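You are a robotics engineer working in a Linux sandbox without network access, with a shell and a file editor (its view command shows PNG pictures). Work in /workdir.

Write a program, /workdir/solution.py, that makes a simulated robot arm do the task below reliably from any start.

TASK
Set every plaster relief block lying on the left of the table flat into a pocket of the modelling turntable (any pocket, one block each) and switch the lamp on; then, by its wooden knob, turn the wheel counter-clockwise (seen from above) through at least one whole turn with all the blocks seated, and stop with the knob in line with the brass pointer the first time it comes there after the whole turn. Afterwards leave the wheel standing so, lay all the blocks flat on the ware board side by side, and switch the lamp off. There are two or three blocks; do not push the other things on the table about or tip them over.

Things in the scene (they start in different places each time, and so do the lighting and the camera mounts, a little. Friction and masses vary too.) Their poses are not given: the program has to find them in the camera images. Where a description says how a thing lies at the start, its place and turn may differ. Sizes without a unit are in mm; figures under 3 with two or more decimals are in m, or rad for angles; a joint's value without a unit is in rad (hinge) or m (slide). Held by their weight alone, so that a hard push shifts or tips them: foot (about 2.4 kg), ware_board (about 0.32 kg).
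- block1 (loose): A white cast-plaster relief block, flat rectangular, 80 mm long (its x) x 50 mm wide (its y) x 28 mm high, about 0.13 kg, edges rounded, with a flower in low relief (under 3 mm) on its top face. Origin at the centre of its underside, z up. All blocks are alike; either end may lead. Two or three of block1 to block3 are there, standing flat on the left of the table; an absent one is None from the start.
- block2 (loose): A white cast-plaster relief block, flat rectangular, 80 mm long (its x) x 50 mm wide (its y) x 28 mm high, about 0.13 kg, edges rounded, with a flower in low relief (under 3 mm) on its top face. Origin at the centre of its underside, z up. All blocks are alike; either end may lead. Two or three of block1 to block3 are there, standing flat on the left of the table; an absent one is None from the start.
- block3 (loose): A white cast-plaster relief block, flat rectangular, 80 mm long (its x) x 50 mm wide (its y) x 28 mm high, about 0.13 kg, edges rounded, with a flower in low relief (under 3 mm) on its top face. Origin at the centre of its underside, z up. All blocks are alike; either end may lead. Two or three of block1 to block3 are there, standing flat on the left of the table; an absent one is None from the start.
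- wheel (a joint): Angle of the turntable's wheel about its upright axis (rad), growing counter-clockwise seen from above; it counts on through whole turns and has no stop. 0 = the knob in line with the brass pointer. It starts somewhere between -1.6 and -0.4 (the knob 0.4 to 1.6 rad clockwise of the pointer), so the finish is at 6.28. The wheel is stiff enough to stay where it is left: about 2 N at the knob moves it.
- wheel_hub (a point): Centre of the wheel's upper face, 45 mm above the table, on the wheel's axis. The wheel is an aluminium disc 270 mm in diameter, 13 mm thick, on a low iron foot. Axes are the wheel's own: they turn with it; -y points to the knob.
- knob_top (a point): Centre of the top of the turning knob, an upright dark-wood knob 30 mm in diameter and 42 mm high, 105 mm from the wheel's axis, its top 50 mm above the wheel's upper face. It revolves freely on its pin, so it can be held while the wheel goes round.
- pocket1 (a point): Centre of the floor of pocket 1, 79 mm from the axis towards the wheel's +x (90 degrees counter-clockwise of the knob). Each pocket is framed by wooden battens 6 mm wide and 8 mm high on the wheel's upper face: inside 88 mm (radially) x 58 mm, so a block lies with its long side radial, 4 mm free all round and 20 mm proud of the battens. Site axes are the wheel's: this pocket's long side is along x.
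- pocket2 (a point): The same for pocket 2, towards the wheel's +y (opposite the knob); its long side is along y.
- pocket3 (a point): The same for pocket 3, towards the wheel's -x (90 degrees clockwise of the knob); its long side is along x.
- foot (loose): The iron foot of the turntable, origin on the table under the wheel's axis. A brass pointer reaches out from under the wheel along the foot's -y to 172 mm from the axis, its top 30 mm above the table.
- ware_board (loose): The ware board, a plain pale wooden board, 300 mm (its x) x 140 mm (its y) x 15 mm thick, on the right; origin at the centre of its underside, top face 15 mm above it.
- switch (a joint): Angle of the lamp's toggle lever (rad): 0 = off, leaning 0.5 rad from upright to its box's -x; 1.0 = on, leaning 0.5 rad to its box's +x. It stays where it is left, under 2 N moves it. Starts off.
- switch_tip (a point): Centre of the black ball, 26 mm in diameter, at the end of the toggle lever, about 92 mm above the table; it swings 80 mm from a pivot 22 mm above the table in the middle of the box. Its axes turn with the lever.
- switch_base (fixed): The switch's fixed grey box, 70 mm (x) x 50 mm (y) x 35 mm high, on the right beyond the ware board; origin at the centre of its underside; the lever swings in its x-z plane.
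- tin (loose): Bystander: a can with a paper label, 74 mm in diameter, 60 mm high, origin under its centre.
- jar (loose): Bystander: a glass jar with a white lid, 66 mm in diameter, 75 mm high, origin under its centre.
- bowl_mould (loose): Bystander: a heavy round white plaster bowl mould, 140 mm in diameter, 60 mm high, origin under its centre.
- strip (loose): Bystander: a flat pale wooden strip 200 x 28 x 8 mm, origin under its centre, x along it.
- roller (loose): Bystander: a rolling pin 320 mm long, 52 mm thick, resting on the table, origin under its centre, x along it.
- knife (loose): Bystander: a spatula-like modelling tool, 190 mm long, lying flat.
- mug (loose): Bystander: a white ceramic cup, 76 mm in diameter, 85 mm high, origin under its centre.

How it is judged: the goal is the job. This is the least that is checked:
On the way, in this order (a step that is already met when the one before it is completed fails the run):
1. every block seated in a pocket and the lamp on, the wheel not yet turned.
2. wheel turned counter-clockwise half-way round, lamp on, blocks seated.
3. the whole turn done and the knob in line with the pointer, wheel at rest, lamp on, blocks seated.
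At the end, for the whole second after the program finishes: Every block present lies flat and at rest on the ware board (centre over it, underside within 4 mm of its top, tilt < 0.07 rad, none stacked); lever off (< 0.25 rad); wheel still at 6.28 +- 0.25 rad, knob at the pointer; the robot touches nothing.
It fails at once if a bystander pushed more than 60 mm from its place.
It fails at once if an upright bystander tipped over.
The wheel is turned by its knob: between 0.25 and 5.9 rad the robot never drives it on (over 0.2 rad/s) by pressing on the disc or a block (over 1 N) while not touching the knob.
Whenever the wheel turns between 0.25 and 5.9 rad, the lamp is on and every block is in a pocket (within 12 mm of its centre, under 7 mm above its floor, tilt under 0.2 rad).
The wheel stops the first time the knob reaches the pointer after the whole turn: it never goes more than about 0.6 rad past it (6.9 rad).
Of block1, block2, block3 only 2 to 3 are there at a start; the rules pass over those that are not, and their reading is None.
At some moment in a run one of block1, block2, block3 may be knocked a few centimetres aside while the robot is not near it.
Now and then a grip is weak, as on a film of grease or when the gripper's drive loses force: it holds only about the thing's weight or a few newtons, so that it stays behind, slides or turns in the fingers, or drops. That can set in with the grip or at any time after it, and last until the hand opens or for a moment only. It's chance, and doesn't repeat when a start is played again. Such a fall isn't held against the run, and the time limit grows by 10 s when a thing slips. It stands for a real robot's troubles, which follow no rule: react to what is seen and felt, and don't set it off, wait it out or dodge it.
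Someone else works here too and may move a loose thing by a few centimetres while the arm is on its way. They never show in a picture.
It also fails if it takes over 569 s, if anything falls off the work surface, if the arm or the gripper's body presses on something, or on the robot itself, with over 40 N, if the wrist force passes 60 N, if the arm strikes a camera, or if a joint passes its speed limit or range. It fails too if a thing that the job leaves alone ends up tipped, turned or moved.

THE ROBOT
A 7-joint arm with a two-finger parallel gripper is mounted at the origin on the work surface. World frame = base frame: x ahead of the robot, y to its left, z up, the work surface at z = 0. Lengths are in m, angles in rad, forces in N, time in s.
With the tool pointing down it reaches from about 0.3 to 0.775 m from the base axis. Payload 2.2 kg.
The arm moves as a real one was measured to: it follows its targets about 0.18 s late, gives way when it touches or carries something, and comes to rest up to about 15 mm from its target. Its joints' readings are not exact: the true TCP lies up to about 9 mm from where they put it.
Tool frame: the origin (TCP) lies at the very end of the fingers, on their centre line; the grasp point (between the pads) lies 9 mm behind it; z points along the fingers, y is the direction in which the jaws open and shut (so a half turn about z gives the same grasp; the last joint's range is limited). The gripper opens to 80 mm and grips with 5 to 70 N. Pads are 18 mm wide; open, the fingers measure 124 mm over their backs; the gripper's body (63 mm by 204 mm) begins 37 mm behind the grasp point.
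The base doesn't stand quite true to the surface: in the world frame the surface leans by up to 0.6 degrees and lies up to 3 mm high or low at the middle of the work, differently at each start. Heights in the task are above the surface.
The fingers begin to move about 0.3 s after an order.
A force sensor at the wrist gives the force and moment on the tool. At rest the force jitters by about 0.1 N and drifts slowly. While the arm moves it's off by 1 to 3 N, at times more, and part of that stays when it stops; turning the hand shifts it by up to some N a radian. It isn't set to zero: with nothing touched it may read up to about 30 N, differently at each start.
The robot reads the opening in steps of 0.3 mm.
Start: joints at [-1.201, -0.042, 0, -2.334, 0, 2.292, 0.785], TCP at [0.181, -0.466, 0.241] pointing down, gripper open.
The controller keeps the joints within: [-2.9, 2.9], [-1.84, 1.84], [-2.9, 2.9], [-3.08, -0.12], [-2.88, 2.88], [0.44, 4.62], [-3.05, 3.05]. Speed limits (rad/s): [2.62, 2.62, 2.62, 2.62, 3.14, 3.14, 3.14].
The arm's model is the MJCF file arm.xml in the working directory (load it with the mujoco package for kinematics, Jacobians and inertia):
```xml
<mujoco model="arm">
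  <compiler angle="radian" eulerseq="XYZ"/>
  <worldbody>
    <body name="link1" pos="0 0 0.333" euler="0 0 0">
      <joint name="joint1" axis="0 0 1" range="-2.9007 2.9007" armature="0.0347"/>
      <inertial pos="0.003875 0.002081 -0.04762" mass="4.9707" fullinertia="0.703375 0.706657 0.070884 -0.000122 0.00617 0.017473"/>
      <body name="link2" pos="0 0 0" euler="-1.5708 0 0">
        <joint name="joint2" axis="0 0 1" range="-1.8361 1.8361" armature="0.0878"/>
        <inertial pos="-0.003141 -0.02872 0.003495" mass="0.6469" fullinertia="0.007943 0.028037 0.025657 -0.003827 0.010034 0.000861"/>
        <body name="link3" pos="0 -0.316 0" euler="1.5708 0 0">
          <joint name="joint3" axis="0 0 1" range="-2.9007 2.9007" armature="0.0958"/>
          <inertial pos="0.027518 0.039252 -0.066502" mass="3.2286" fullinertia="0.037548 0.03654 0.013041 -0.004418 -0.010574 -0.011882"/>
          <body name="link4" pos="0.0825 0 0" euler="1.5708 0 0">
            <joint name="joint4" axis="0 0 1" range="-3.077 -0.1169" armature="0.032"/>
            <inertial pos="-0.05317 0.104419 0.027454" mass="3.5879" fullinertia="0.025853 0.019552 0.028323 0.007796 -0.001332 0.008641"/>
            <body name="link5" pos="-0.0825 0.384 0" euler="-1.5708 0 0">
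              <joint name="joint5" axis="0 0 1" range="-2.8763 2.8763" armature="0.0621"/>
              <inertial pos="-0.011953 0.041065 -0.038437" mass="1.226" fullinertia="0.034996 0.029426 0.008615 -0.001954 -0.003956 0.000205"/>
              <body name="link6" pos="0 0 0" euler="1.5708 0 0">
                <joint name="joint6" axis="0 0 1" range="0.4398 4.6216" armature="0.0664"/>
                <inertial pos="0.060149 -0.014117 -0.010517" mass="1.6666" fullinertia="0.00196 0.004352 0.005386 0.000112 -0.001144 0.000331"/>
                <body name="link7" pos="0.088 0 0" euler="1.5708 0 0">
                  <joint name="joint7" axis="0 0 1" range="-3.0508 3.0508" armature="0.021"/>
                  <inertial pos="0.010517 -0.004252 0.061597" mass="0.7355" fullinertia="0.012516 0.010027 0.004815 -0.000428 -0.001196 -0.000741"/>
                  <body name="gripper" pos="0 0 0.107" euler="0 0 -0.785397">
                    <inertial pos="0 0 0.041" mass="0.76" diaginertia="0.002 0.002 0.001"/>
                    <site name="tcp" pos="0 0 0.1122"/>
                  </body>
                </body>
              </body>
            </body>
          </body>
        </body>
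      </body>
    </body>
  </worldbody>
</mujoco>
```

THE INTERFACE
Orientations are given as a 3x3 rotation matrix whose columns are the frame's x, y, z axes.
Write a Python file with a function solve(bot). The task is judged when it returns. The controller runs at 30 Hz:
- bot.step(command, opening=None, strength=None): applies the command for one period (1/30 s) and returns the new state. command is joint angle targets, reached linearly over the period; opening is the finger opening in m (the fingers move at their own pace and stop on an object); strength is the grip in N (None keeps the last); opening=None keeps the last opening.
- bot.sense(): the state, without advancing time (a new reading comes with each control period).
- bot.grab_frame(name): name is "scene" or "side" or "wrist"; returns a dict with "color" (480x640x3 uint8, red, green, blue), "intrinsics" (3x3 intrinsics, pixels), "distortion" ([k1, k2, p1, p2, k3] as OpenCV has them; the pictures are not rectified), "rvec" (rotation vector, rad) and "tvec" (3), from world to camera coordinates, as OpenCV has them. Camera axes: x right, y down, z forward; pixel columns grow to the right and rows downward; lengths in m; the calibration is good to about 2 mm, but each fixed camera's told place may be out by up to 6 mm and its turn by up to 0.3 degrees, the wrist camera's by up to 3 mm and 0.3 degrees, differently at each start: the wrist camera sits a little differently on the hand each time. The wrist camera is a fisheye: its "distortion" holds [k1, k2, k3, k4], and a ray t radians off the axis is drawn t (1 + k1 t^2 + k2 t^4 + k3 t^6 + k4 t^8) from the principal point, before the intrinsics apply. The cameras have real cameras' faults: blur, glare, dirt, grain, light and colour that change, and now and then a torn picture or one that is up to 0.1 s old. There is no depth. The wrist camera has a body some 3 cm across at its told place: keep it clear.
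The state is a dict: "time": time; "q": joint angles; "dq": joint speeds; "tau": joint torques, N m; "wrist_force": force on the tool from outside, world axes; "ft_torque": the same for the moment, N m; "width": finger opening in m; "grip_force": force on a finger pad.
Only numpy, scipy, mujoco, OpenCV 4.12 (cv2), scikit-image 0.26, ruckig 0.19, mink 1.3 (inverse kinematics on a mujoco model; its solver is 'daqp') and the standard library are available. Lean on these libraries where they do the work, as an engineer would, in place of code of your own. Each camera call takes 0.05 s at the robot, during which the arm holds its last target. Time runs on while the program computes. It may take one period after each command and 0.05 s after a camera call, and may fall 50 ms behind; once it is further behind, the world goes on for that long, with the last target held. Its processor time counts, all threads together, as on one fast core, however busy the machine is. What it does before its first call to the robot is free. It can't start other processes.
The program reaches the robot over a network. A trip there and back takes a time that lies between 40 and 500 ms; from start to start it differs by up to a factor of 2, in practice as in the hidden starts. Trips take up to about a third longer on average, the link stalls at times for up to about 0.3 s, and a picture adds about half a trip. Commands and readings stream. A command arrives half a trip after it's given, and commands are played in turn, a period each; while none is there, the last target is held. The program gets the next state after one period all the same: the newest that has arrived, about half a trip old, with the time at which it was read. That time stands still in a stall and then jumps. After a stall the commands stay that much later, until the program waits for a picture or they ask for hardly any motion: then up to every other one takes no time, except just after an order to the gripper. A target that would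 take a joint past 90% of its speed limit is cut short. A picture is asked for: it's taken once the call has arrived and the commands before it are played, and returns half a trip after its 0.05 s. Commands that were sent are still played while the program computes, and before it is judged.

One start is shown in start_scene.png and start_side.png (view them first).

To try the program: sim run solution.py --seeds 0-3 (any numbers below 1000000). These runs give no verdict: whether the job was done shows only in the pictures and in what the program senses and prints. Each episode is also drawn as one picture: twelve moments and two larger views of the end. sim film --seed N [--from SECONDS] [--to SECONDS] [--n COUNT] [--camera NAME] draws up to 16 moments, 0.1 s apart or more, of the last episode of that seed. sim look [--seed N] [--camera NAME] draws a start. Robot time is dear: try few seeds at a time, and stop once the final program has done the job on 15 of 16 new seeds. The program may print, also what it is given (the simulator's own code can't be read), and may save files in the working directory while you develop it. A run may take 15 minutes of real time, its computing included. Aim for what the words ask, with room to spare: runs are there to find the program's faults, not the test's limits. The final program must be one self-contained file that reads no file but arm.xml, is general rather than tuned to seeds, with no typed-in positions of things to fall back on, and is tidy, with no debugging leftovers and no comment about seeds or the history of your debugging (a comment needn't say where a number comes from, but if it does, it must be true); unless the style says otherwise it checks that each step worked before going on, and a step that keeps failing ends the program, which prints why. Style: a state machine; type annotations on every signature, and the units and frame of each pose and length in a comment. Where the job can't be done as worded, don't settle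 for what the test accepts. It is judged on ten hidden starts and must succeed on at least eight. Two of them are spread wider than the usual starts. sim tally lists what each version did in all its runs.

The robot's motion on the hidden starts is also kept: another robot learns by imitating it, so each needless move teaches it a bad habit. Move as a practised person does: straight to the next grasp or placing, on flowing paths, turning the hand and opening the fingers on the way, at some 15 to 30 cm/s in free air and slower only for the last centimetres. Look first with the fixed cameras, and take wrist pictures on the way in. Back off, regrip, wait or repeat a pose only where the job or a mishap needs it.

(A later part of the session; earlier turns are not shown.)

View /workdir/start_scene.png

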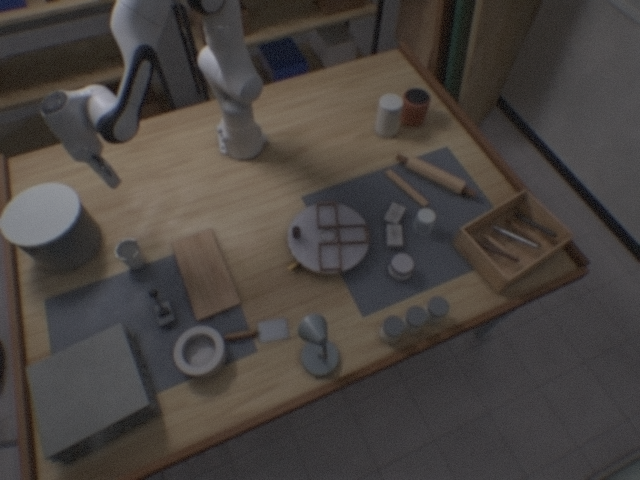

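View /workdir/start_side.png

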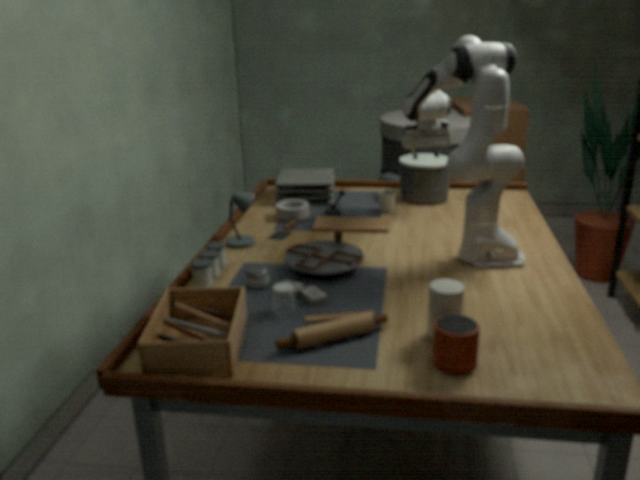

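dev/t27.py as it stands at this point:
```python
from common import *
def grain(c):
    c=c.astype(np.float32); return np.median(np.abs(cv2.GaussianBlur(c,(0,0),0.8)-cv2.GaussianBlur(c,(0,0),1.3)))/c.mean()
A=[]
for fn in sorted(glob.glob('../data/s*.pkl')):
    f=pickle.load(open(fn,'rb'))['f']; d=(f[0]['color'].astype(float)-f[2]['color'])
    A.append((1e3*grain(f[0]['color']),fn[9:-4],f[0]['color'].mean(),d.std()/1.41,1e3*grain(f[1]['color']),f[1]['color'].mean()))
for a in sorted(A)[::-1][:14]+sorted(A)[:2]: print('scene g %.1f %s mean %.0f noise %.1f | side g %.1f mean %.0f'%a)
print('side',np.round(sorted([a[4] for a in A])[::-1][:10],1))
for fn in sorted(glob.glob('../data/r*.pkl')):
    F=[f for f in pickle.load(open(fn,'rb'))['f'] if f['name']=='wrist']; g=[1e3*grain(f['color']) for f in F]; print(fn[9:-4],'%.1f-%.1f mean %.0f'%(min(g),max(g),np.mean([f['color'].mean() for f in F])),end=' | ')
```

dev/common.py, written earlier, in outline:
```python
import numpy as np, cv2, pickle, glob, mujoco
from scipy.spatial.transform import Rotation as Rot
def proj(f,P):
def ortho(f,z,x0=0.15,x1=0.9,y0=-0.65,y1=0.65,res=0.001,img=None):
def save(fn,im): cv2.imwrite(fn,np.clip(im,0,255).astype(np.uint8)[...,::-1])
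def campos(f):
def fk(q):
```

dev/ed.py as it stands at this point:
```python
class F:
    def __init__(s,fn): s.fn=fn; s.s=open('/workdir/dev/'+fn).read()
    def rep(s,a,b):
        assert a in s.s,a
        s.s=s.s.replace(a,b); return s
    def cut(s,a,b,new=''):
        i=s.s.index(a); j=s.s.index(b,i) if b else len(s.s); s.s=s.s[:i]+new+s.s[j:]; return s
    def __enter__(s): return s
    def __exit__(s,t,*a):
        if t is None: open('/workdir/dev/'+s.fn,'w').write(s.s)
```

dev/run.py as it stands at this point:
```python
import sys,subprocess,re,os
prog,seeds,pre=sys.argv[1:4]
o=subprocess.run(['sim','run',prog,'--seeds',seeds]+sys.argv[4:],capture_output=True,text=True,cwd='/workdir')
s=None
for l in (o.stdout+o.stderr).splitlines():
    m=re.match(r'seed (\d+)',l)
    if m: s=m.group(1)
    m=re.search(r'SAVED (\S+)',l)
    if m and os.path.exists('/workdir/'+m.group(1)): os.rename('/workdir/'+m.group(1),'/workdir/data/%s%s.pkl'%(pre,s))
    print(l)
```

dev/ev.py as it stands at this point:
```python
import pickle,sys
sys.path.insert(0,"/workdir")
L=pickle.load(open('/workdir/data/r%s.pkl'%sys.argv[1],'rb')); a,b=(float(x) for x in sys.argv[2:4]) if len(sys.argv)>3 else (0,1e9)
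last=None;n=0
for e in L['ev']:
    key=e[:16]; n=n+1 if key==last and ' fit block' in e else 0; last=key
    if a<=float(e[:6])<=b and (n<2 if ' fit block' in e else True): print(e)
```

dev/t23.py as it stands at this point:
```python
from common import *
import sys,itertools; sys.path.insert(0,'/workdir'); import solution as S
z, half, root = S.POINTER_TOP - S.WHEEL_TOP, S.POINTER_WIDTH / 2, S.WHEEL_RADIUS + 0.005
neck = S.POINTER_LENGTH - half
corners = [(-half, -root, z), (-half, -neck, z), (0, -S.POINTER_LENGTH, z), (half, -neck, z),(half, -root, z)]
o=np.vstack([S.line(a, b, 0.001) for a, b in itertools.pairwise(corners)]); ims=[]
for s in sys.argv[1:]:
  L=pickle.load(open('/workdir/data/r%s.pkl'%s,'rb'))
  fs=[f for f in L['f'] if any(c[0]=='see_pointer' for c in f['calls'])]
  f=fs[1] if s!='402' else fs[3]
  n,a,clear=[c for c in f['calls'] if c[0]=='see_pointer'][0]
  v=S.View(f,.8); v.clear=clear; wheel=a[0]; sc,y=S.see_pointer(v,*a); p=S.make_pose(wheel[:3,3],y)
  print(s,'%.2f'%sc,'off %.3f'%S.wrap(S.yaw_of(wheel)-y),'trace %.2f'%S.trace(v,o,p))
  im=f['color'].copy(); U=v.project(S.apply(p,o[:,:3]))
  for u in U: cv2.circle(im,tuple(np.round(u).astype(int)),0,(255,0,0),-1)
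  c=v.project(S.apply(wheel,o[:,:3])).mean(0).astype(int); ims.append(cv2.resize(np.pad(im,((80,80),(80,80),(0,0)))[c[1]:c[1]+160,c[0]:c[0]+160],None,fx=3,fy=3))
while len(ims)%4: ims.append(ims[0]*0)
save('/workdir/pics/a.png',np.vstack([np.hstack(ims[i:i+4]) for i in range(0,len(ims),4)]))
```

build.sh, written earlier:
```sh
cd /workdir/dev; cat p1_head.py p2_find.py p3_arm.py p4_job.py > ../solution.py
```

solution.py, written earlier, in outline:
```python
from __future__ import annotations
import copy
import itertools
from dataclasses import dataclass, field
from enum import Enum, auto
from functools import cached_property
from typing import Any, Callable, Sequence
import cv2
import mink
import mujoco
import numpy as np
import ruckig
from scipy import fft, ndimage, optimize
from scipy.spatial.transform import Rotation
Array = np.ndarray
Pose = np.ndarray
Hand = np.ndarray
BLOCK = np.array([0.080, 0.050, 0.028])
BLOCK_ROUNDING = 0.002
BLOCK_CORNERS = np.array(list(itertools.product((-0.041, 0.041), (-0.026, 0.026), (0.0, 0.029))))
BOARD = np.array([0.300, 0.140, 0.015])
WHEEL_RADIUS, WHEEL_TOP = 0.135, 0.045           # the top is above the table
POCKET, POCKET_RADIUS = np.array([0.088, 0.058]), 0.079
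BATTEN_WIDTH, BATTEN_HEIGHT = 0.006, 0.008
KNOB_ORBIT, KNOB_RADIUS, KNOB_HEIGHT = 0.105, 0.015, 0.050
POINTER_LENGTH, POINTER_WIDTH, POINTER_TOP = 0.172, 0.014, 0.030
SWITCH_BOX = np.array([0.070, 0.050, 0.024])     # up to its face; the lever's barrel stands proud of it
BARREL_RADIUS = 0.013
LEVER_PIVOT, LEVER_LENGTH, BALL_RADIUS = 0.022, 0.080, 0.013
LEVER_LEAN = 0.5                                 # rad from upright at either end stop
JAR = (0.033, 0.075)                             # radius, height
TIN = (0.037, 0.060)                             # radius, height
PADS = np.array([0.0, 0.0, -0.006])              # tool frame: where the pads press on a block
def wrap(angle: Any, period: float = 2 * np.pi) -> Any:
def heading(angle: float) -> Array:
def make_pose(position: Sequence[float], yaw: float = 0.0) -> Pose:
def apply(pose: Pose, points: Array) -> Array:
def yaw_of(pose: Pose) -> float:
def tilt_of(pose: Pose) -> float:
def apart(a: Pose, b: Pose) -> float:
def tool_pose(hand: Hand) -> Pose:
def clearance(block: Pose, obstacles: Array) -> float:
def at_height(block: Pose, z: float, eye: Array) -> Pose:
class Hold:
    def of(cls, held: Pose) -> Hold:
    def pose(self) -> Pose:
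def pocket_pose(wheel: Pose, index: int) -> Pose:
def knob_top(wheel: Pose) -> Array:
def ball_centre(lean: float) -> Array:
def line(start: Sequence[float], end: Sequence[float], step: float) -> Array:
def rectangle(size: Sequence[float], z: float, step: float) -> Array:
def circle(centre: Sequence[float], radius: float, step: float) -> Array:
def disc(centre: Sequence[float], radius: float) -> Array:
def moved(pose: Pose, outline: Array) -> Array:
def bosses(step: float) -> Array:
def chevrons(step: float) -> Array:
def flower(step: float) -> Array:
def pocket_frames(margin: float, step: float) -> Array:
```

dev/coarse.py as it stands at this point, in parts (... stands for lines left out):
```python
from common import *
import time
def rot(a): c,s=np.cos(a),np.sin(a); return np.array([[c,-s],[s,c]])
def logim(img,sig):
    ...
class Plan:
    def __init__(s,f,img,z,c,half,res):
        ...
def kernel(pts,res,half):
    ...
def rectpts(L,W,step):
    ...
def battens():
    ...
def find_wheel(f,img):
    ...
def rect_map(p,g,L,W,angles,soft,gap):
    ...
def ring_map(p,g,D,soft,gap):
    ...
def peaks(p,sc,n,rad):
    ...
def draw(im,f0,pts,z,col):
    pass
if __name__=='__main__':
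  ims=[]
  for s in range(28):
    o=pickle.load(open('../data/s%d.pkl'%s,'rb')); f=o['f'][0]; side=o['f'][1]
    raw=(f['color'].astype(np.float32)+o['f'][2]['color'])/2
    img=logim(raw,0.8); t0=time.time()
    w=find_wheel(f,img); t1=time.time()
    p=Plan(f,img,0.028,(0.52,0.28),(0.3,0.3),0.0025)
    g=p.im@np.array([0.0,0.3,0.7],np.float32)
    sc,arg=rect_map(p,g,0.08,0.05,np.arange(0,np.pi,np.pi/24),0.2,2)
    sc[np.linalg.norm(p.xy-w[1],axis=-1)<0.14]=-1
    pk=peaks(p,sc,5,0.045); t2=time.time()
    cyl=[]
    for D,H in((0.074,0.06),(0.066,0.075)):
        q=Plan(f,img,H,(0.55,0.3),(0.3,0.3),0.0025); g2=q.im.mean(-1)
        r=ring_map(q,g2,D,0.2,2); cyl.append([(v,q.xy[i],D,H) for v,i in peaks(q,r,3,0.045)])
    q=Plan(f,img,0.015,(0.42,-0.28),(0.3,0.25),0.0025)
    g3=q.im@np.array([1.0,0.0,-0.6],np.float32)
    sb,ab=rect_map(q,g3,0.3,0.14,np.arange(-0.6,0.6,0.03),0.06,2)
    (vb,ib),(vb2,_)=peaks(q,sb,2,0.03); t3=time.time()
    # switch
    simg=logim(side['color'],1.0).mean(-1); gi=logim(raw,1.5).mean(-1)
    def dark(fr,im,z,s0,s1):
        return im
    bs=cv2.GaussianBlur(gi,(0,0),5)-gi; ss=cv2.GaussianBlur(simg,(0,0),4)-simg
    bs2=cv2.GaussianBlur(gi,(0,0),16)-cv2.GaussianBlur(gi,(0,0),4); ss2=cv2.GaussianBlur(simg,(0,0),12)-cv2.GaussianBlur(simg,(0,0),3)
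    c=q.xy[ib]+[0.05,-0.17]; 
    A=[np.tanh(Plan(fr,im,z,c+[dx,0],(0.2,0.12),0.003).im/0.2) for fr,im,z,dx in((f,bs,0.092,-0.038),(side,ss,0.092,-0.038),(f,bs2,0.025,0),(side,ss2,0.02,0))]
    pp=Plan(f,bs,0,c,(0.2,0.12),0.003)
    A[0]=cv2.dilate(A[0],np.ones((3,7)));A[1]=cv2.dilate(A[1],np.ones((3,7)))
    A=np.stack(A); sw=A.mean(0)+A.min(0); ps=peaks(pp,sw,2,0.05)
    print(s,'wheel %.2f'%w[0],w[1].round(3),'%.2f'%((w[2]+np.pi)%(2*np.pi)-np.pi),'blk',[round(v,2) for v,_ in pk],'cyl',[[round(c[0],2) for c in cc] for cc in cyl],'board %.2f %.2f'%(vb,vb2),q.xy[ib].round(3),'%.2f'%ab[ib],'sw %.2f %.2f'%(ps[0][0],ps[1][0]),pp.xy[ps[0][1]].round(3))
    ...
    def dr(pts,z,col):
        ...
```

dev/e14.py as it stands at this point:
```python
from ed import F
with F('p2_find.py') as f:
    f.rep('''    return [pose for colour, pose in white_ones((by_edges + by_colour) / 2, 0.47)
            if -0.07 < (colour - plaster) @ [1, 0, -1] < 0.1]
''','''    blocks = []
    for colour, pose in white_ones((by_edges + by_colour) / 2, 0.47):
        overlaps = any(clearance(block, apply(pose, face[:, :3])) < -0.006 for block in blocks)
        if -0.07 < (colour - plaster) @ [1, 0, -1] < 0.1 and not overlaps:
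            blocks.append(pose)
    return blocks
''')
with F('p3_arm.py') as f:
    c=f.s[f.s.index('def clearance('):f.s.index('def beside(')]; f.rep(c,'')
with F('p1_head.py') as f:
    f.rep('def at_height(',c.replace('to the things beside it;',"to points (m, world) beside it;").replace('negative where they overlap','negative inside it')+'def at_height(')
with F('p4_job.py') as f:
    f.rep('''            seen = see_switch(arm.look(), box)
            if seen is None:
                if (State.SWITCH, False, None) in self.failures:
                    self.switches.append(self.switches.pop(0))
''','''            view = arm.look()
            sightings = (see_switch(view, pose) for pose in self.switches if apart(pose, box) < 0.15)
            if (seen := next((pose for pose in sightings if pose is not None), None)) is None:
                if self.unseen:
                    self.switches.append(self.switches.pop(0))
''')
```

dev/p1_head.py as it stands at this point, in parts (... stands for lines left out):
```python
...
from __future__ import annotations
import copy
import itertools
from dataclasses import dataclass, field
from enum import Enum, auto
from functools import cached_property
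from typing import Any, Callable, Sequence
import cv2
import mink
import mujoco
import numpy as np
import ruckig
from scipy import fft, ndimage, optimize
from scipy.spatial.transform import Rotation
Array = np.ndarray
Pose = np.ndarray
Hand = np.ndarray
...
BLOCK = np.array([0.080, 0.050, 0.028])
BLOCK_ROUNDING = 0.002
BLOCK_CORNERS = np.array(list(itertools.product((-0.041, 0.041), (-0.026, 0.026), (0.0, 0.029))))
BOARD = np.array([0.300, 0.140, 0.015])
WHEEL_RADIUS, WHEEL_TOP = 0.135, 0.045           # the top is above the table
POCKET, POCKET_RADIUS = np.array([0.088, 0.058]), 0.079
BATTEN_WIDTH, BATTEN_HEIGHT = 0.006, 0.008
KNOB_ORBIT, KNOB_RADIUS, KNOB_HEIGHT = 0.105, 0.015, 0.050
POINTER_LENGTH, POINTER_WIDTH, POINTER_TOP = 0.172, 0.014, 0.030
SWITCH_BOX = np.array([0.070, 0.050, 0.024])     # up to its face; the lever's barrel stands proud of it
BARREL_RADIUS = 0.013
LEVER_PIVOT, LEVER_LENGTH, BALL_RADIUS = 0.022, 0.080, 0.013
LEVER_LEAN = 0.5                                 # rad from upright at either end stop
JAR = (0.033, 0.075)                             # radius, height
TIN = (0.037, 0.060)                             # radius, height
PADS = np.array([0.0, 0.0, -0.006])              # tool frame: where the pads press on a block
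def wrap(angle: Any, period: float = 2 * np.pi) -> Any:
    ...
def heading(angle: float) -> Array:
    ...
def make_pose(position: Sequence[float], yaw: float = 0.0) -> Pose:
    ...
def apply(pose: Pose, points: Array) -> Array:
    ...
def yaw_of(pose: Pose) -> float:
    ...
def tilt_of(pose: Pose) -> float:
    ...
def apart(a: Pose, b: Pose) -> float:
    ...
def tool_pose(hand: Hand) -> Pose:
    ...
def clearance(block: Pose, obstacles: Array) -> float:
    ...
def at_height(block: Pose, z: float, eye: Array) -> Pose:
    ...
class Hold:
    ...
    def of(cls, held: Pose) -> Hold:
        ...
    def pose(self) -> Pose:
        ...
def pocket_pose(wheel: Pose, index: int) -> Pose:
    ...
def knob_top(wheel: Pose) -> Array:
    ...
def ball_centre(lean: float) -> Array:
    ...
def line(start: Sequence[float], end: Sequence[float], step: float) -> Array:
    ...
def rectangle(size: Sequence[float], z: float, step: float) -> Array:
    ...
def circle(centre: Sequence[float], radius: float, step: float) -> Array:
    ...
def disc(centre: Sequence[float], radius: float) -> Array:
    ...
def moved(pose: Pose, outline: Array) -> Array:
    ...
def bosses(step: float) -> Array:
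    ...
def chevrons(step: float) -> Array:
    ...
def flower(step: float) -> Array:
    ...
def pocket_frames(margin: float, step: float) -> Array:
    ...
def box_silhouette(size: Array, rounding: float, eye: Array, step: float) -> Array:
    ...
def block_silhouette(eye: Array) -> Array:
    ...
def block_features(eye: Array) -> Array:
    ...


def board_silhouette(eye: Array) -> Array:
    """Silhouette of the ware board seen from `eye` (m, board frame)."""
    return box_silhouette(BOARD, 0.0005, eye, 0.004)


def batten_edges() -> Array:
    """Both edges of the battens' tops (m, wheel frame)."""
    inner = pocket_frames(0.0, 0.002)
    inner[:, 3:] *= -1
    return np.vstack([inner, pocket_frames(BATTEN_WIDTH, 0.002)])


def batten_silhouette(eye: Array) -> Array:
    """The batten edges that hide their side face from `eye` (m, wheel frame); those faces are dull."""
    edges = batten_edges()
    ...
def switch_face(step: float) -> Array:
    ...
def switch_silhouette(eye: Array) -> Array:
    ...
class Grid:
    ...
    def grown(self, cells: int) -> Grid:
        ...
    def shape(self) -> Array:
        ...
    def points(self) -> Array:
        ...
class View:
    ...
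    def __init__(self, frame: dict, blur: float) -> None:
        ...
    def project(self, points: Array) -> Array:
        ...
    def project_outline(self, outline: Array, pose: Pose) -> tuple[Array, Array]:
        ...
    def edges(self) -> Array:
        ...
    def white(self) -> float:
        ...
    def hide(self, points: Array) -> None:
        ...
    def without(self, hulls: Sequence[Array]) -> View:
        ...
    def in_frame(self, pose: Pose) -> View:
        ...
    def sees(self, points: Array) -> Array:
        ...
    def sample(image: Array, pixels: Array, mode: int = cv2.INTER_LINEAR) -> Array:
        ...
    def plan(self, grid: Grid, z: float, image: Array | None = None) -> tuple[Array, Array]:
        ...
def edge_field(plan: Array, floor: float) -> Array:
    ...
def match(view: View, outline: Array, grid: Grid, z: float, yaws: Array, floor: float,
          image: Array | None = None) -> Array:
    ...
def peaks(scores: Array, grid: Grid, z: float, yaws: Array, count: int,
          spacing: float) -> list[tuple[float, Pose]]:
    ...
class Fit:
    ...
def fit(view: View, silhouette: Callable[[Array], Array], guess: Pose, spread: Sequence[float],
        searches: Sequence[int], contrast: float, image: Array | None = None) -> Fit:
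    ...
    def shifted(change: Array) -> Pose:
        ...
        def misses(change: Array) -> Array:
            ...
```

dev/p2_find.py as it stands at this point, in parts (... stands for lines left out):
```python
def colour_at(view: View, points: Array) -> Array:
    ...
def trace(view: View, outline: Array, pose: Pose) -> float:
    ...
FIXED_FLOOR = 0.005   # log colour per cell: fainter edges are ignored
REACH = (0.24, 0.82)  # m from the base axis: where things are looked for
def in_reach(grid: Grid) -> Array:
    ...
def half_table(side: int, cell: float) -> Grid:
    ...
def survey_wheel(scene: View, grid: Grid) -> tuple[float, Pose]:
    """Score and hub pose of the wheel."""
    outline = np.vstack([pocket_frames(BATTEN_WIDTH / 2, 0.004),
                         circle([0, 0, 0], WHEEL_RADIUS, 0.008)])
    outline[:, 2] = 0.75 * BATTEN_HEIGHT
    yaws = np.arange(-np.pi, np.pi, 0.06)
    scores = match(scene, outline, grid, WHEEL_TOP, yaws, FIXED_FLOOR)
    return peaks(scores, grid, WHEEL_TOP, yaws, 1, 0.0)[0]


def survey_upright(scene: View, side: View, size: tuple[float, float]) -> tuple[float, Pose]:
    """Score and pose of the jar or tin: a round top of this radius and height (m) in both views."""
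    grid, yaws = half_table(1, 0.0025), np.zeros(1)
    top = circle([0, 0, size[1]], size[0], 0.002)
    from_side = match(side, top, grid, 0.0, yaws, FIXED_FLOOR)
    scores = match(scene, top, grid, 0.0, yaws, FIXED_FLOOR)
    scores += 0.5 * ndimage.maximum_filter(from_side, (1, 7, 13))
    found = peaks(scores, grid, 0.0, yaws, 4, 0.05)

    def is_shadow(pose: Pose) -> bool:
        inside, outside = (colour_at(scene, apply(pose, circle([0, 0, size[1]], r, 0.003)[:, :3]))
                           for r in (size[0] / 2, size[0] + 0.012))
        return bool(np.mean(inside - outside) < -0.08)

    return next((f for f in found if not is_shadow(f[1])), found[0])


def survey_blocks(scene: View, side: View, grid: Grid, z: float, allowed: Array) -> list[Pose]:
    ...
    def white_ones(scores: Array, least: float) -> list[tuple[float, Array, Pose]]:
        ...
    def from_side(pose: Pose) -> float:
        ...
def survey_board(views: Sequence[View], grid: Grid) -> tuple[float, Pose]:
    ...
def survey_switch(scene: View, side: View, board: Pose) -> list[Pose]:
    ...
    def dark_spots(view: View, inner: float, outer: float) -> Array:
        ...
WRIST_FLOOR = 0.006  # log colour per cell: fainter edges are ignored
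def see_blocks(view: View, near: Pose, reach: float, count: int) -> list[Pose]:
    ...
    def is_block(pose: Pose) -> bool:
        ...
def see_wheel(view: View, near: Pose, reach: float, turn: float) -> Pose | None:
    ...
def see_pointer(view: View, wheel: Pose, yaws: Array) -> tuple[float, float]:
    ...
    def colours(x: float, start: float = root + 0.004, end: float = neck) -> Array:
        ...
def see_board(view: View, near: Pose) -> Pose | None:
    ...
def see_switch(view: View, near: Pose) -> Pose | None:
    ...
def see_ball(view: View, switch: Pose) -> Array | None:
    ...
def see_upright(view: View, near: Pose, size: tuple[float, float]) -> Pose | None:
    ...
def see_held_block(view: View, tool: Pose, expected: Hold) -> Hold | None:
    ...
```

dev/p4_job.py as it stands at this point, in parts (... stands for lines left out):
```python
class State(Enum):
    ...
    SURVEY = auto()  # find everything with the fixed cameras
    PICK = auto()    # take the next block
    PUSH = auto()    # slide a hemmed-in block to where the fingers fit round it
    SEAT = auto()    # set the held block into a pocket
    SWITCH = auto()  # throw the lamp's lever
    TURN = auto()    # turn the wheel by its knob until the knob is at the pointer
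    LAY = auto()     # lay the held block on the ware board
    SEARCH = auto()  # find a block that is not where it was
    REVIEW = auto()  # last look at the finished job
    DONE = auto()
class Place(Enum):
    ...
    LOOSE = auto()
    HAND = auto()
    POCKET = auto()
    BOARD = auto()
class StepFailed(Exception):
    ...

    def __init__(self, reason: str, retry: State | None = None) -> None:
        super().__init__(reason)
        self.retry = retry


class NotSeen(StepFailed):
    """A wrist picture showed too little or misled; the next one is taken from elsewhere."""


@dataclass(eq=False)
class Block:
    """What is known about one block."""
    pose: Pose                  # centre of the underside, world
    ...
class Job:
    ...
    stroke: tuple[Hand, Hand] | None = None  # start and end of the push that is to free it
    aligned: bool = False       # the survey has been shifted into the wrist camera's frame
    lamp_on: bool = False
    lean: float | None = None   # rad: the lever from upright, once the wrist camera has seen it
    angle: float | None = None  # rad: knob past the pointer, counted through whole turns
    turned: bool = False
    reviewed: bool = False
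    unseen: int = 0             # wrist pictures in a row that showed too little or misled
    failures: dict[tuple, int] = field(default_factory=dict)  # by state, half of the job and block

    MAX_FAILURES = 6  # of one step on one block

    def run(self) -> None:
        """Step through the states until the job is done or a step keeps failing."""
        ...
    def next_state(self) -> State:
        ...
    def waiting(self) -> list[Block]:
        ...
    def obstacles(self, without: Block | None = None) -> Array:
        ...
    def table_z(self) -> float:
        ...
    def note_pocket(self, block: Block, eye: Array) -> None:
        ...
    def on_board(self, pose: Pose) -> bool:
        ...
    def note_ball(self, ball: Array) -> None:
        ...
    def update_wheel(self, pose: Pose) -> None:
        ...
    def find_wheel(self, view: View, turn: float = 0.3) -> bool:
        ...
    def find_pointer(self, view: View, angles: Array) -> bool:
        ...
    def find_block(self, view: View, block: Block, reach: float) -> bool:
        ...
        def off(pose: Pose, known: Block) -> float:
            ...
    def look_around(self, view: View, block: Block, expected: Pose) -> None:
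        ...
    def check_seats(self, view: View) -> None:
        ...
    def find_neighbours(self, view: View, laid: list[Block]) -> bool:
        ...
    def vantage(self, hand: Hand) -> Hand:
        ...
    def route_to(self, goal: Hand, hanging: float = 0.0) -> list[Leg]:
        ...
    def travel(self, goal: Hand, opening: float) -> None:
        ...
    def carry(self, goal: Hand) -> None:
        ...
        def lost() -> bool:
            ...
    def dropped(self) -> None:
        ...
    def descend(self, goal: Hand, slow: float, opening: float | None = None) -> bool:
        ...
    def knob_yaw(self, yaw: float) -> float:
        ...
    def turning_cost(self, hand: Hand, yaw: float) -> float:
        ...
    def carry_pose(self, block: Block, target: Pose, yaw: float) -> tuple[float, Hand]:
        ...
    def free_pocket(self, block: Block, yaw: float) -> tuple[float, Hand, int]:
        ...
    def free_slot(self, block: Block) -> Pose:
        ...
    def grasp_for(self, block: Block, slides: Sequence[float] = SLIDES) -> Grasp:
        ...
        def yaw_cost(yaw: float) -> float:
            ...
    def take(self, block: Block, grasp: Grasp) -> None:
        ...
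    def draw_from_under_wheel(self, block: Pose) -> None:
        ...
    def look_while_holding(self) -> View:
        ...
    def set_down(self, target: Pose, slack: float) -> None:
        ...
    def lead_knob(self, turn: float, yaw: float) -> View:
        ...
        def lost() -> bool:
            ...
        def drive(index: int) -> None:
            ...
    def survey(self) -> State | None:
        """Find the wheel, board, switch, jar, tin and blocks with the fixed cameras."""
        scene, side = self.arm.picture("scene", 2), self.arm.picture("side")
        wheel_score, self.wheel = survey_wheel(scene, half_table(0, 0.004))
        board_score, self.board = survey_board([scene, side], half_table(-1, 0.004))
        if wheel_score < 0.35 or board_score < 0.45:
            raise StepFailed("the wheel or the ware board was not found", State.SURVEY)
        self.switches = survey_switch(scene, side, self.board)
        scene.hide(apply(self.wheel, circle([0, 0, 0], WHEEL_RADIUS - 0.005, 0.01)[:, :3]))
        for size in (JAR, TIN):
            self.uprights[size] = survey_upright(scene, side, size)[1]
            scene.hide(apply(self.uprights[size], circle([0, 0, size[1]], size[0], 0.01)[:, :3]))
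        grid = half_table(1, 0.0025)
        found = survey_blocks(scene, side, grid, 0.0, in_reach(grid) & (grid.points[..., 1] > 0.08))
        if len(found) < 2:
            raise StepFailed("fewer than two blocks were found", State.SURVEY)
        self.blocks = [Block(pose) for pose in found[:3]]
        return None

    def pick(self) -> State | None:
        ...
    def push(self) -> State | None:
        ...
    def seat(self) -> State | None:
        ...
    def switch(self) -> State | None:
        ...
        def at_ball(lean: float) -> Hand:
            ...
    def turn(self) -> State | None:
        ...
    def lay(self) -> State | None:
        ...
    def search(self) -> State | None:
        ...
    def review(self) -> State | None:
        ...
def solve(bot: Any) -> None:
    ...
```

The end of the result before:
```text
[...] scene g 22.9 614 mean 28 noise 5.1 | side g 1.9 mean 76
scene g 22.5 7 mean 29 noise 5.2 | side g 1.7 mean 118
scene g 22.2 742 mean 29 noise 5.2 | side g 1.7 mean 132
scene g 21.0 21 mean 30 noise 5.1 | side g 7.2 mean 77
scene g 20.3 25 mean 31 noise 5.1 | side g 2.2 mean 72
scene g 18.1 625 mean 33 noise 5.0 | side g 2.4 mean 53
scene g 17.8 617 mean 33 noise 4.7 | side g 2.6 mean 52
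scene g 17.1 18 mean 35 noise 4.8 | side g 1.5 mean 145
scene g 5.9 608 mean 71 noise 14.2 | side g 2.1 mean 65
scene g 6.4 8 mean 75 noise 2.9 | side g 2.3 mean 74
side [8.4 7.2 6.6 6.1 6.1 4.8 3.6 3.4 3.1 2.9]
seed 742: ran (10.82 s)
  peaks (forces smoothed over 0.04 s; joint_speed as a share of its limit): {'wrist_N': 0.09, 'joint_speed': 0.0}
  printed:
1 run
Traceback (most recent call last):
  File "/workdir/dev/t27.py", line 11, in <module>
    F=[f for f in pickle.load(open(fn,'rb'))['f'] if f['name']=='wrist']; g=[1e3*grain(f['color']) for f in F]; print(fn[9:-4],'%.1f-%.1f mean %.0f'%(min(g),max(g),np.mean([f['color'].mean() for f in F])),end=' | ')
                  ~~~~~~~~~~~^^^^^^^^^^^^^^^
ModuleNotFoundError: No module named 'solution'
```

```bash
cd /workdir/dev; sed -i '1a import sys; sys.path.insert(0,"/workdir")' t27.py; python t27.py | tail -1; echo; python - <<'E'
from common import *
import sys; sys.path.insert(0,'/workdir'); import solution as S; from solution import *
o=pickle.load(open('../data/m742.pkl','rb'))['f']; sd=View(o[1],1.0); sc=[o[0]]+o[2:]
om=S.match
for n in (1,2,3,4,6,10):
    v=View(dict(sc[0],color=np.mean([f['color'] for f in sc[:n]],axis=0)),1.0); R=[]
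    S.match=lambda *a:(R.append(om(*a)),R[-1])[1]
    ws,w=survey_wheel(v,half_table(0,0.004)); S.match=om
    y=np.arange(-np.pi,np.pi,.06); second=R[0][np.abs(wrap(y-yaw_of(w)))>.4].max()
    bs,b=survey_board([v,sd],half_table(-1,.004)); g=half_table(1,.0025); rec=[]; op=S.peaks
    S.peaks=lambda *a:(rec.append(op(*a)),rec[-1])[1]
    B=survey_blocks(v,sd,g,0,in_reach(g)&(g.points[...,1]>.08)); S.peaks=op
    print(n,'wheel %.2f second %.2f'%(ws,second),w[:2,3],'%.2f'%yaw_of(w),'board %.2f'%bs,len(B),np.round([s for s,_ in rec[-1][:5]],2),survey_switch(v,sd,b)[0][:2,3])
E
```

```text
100 2.1-3.7 mean 105 | 101 3.1-4.7 mean 98 | 102 1.9-3.9 mean 85 | 103 2.4-4.1 mean 104 | 104 2.1-4.4 mean 92 | 105 2.1-3.2 mean 121 | 106 2.0-5.0 mean 94 | 107 2.6-4.8 mean 89 | 13 2.2-5.0 mean 110 | 14 3.3-4.6 mean 107 | 17 2.3-4.1 mean 81 | 20 2.7-4.7 mean 76 | 26 2.2-3.4 mean 97 | 402 2.2-4.6 mean 84 | 5 2.7-4.3 mean 74 | 506 1.7-10.9 mean 142 | 622 1.5-3.4 mean 114 | 7 2.3-3.8 mean 94 | 713 2.2-3.5 mean 101 | 721 2.6-4.6 mean 75 | 723 3.7-4.8 mean 107 | 735 2.5-3.9 mean 102 | 9 2.2-3.8 mean 109 | 
1 wheel 0.25 second 0.24 [0.564 0.032] -0.98 board 0.63 2 [0.78 0.74 0.55 0.44 0.43] [ 0.436 -0.403]
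2 wheel 0.32 second 0.28 [0.564 0.036] -0.98 board 0.73 3 [0.81 0.79 0.56 0.47 0.47] [ 0.437 -0.403]
3 wheel 0.34 second 0.31 [0.564 0.036] -0.98 board 0.78 3 [0.81 0.79 0.6  0.49 0.48] [ 0.437 -0.403]
4 wheel 0.36 second 0.34 [0.564 0.036] -0.80 board 0.83 3 [0.82 0.8  0.6  0.51 0.49] [ 0.437 -0.403]
6 wheel 0.40 second 0.36 [0.564 0.036] -0.80 board 0.87 3 [0.83 0.81 0.59 0.52 0.48] [ 0.437 -0.403]
10 wheel 0.44 second 0.39 [0.564 0.036] -0.80 board 0.91 4 [0.85 0.82 0.6  0.56 0.49] [ 0.437 -0.403]
```

```bash
cd /workdir/dev; python - <<'E'
from common import *
import sys; sys.path.insert(0,'/workdir'); import solution as S; from solution import *
o=pickle.load(open('../data/m742.pkl','rb'))['f']; sd=View(o[1],1.0); sc=[o[0]]+o[2:]
c=np.mean([f['color'] for f in sc],axis=0); v=View(dict(sc[0],color=c),1.0)
ws,w=survey_wheel(v,half_table(0,0.004));g=half_table(1,.0025)
v.hide(apply(w,circle([0,0,0],.13,.01)[:,:3]))
for size in (JAR,TIN):
    s_,p=survey_upright(v,sd,size); v.hide(apply(p,circle([0,0,size[1]],size[0],.01)[:,:3]))
B=survey_blocks(v,sd,g,0,in_reach(g)&(g.points[...,1]>.08)); print([b[:2,3] for b in B])
a=np.clip((c-15)*5,0,255).astype(np.uint8); b=a.copy()
for p,oo in [(w,pocket_frames(.003,.01))]+[(p,rectangle(BLOCK,.028,.006)) for p in B]:
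    for u in v.project(apply(p,oo[:,:3])): cv2.circle(b,tuple(np.round(u).astype(int)),0,(255,0,0))
save('../pics/a.png',cv2.resize(np.hstack([a[140:330,250:490],b[140:330,250:490]]),None,fx=4,fy=4))
E
```

View /workdir/pics/a.png

```text
[array([0.545, 0.21 ]), array([0.555 , 0.3575])]
```

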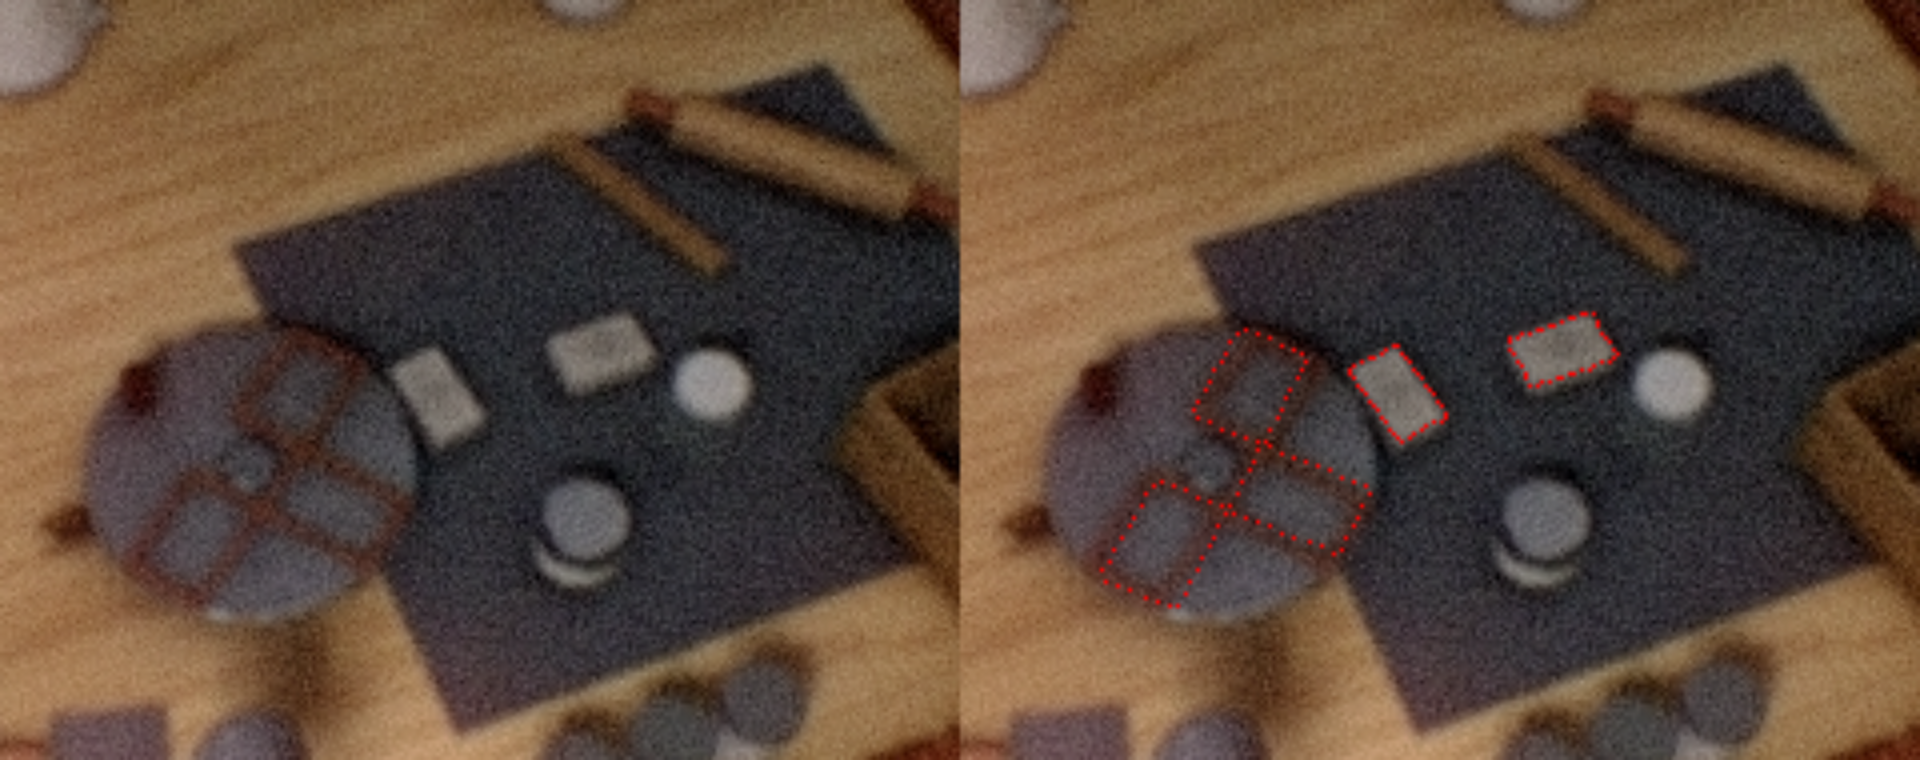

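```bash
cd /workdir/dev; cat > t28.py <<'E'
from common import *
import sys,time; sys.path.insert(0,'/workdir'); from solution import *
y=np.arange(-np.pi,np.pi,.06); grid=half_table(0,.004); res={}
for fn in sorted(glob.glob('../data/s*.pkl')):
    o=pickle.load(open(fn,'rb'))['f']; v=View(dict(o[0],color=(o[0]['color'].astype(float)+o[2]['color'])/2),1.0)
    outline = np.vstack([pocket_frames(BATTEN_WIDTH / 2, 0.004),circle([0, 0, 0], WHEEL_RADIUS, 0.008)]); outline[:, 2] = 0.75 * BATTEN_HEIGHT
    a=match(v,outline,grid,WHEEL_TOP,y,FIXED_FLOOR)
    inner=pocket_frames(-0.002,0.004); inner[:,3:]*=-1; sides=np.vstack([inner,pocket_frames(BATTEN_WIDTH+.002,0.004)]); sides[:,2]=.006
    V={'old':a}
    for k,w in (('b',0),('rb.5',.5),('rb1',1)):
        b=match(v,sides,grid,WHEEL_TOP,y,0.02,w*v.image[...,0]-v.image[...,2]); V[k]=b; V[k+'+']=(a+b)/2
    ref=peaks(a,grid,WHEEL_TOP,y,1,0)[0][1]
    for k,s in V.items():
        sc,p=peaks(s,grid,WHEEL_TOP,y,1,0)[0]; second=s[np.abs(wrap(y-yaw_of(p)))>.4].max()
        res.setdefault(k,[]).append((sc/second,sc,apart(p,ref),abs(wrap(yaw_of(p)-yaw_of(ref))),fn[9:-4],yaw_of(p)))
for k,r in res.items():
    print(k,'worst ratios',['%s %.2f (%.2f)'%(x[4],x[0],x[1]) for x in sorted(r)[:4]],'min score %.2f'%min(x[1] for x in r),'max dpos %.3f dyaw %.2f'%(max(x[2] for x in r),max(x[3] for x in r)),[x[5] for x in r if x[4]=='742'])
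E
python t28.py
```

```text
old worst ratios ['14 1.11 (0.46)', '608 1.12 (0.57)', '742 1.14 (0.32)', '19 1.16 (0.65)'] min score 0.32 max dpos 0.000 dyaw 0.00 [-0.9815926535897912]
b worst ratios ['603 1.27 (0.66)', '742 1.31 (0.50)', '15 1.31 (0.66)', '618 1.32 (0.64)'] min score 0.50 max dpos 0.011 dyaw 0.06 [-0.9215926535897911]
b+ worst ratios ['742 1.25 (0.39)', '608 1.28 (0.60)', '19 1.28 (0.70)', '619 1.30 (0.69)'] min score 0.39 max dpos 0.011 dyaw 0.06 [-0.9215926535897911]
rb.5 worst ratios ['603 1.30 (0.65)', '26 1.31 (0.59)', '21 1.32 (0.66)', '15 1.33 (0.64)'] min score 0.54 max dpos 0.009 dyaw 0.06 [-0.9215926535897911]
rb.5+ worst ratios ['608 1.28 (0.54)', '19 1.30 (0.70)', '619 1.30 (0.68)', '21 1.31 (0.60)'] min score 0.45 max dpos 0.011 dyaw 0.06 [-0.9215926535897911]
rb1 worst ratios ['26 1.01 (0.18)', '4 1.28 (0.48)', '607 1.29 (0.39)', '602 1.30 (0.47)'] min score 0.18 max dpos 0.305 dyaw 1.14 [-0.9215926535897911]
rb1+ worst ratios ['26 1.23 (0.42)', '608 1.25 (0.44)', '619 1.28 (0.66)', '630 1.30 (0.56)'] min score 0.42 max dpos 0.011 dyaw 0.06 [-0.9215926535897911]
```

```bash
cd /workdir/dev; python - <<'E'
from ed import F
with F('p1_head.py') as f:
    f.rep('''def batten_edges() -> Array:
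    """Both edges of the battens' tops (m, wheel frame)."""
    inner = pocket_frames(0.0, 0.002)
    inner[:, 3:] *= -1
    return np.vstack([inner, pocket_frames(BATTEN_WIDTH, 0.002)])''','''def batten_edges(blur: float = 0.0) -> Array:
    """Both edges of the battens' tops, each moved outwards by `blur` (m, wheel frame)."""
    inner = pocket_frames(-blur, 0.002)
    inner[:, 3:] *= -1
    return np.vstack([inner, pocket_frames(BATTEN_WIDTH + blur, 0.002)])''')
with F('p2_find.py') as f:
    f.cut('''    """Score and hub pose of the wheel."""''','''def survey_upright''','''    """Score and hub pose of the wheel, from its edges and from the battens as dark brown lines."""
    outline = np.vstack([pocket_frames(BATTEN_WIDTH / 2, 0.004), circle([0, 0, 0], WHEEL_RADIUS, 0.008)])
    battens, dark_brown = batten_edges(0.002), 0.5 * scene.image[..., 0] - scene.image[..., 2]
    outline[:, 2] = battens[:, 2] = 0.75 * BATTEN_HEIGHT
    yaws = np.arange(-np.pi, np.pi, 0.06)
    scores = (match(scene, outline, grid, WHEEL_TOP, yaws, FIXED_FLOOR)
              + match(scene, battens, grid, WHEEL_TOP, yaws, 0.02, dark_brown)) / 2
    return peaks(scores, grid, WHEEL_TOP, yaws, 1, 0.0)[0]


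''')
with F('p4_job.py') as f:
    f.rep('''        scene, side = self.arm.picture("scene", 2), self.arm.picture("side")
        wheel_score''','''        count = 1 + self.unseen  # more pictures, less grain
        scene, side = self.arm.picture("scene", 2 * count), self.arm.picture("side", count)
        wheel_score''')
    f.rep('raise StepFailed("the wheel or the ware board','raise NotSeen("the wheel or the ware board')
    f.rep('raise StepFailed("fewer than two','raise NotSeen("fewer than two')
    f.rep('"""A wrist picture showed too little or misled; the next one is taken from elsewhere."""','"""A picture showed too little or misled; the next look is from elsewhere, or longer."""')
    f.rep("# wrist pictures in a row that showed too little or misled","# looks in a row that showed too little or misled")
E
sh build.sh; python t3.py $(ls ../data | grep '^s.*pkl' | tr -dc '0-9\n'); echo; python run.py dev/rec.py 742 r | grep -v 'drawn\|SAVED';  python run.py dev/rec.py 740 r | grep -v 'drawn\|SAVED'; python ev.py 740 | grep pointer; python t23.py 740 742
```

View /workdir/pics/a.png

```text
0 0.68 0.71 3 | 1 0.70 0.84 3 | 10 0.69 0.89 3 | 11 0.68 0.73 3 | 12 0.71 0.72 2 | 13 0.65 0.86 3 | 14 0.54 0.91 3 | 15 0.61 0.76 3 | 16 0.69 0.78 3 | 17 0.67 0.86 3 | 18 0.67 0.89 3 | 19 0.70 0.76 2 | 2 0.65 0.85 3 | 20 0.62 0.69 3 | 21 0.60 0.58 3 | 22 0.68 1.00 2 | 23 0.70 0.85 3 | 24 0.72 0.80 2 | 25 0.60 1.01 2 | 26 0.65 0.78 2 | 27 0.58 0.79 2 | 3 0.65 0.84 3 | 4 0.68 0.74 3 | 5 0.68 0.73 3 | 502 0.62 0.75 2 | 6 0.68 0.84 2 | 600 0.61 0.63 2 | 601 0.70 0.70 3 | 602 0.69 0.73 2 | 603 0.69 0.98 3 | 604 0.62 0.60 3 | 605 0.66 0.62 2 | 606 0.67 0.73 3 | 607 0.68 0.77 3 | 608 0.54 0.69 3 | 609 0.73 0.85 3 | 610 0.66 0.90 2 | 611 0.68 0.82 3 | 612 0.67 0.78 3 | 613 0.69 0.83 2 | 614 0.67 0.69 3 | 615 0.58 0.85 3 | 616 0.67 1.03 2 | 617 0.66 0.66 3 | 618 0.64 0.87 2 | 619 0.68 0.93 3 | 620 0.69 0.82 2 | 621 0.64 0.76 2 | 622 0.68 0.97 2 | 623 0.62 0.65 2 | 624 0.68 0.72 3 |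 625 0.70 0.71 3 | 626 0.64 0.89 3 | 627 0.71 0.77 3 | 628 0.66 0.65 3 | 629 0.69 0.81 2 | 630 0.64 0.72 3 | 7 0.67 0.83 2 | 700 0.66 0.86 2 | 742 0.45 0.73 2 | 8 0.68 0.77 3 | 9 0.70 0.79 3 | 
seed 742: ran (92.82 s, 2.77 s of it while the program computed)
  peaks (forces smoothed over 0.04 s; joint_speed as a share of its limit): {'wrist_N': 9.68, 'joint_speed': 0.5}; upsets: ['foot was moved 23 mm at 6.2 s']
  printed:
    18.9 s, PICK: there is no room for the fingers round the block
    Job done after 89.4 s.
1 run
seed 740: ran (81.8 s, 2.55 s of it while the program computed)
  peaks (forces smoothed over 0.04 s; joint_speed as a share of its limit): {'wrist_N': 10.8, 'joint_speed': 0.53}; upsets: ['block2 knocked at 19.9 s']
  printed:
    48.1 s, TURN: the knob was not seen in line with the pointer
    Job done after 78.9 s.
1 run
  35.1 k 807 f 9     see_pointer (1.0710201949119789, -0.05401611886949986)
  48.1 k1172 f10     see_pointer (0.3526668884370102, -6.627201426049089)
  48.1 k1172 f10 !! 48.1 s, TURN: the knob was not seen in line with the pointer
  50.5 k1220 f11     see_pointer (0.905970209492476, -6.325808758936841)
740 0.35 off 0.287 trace 0.29
742 0.88 off -0.003 trace 0.59
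```

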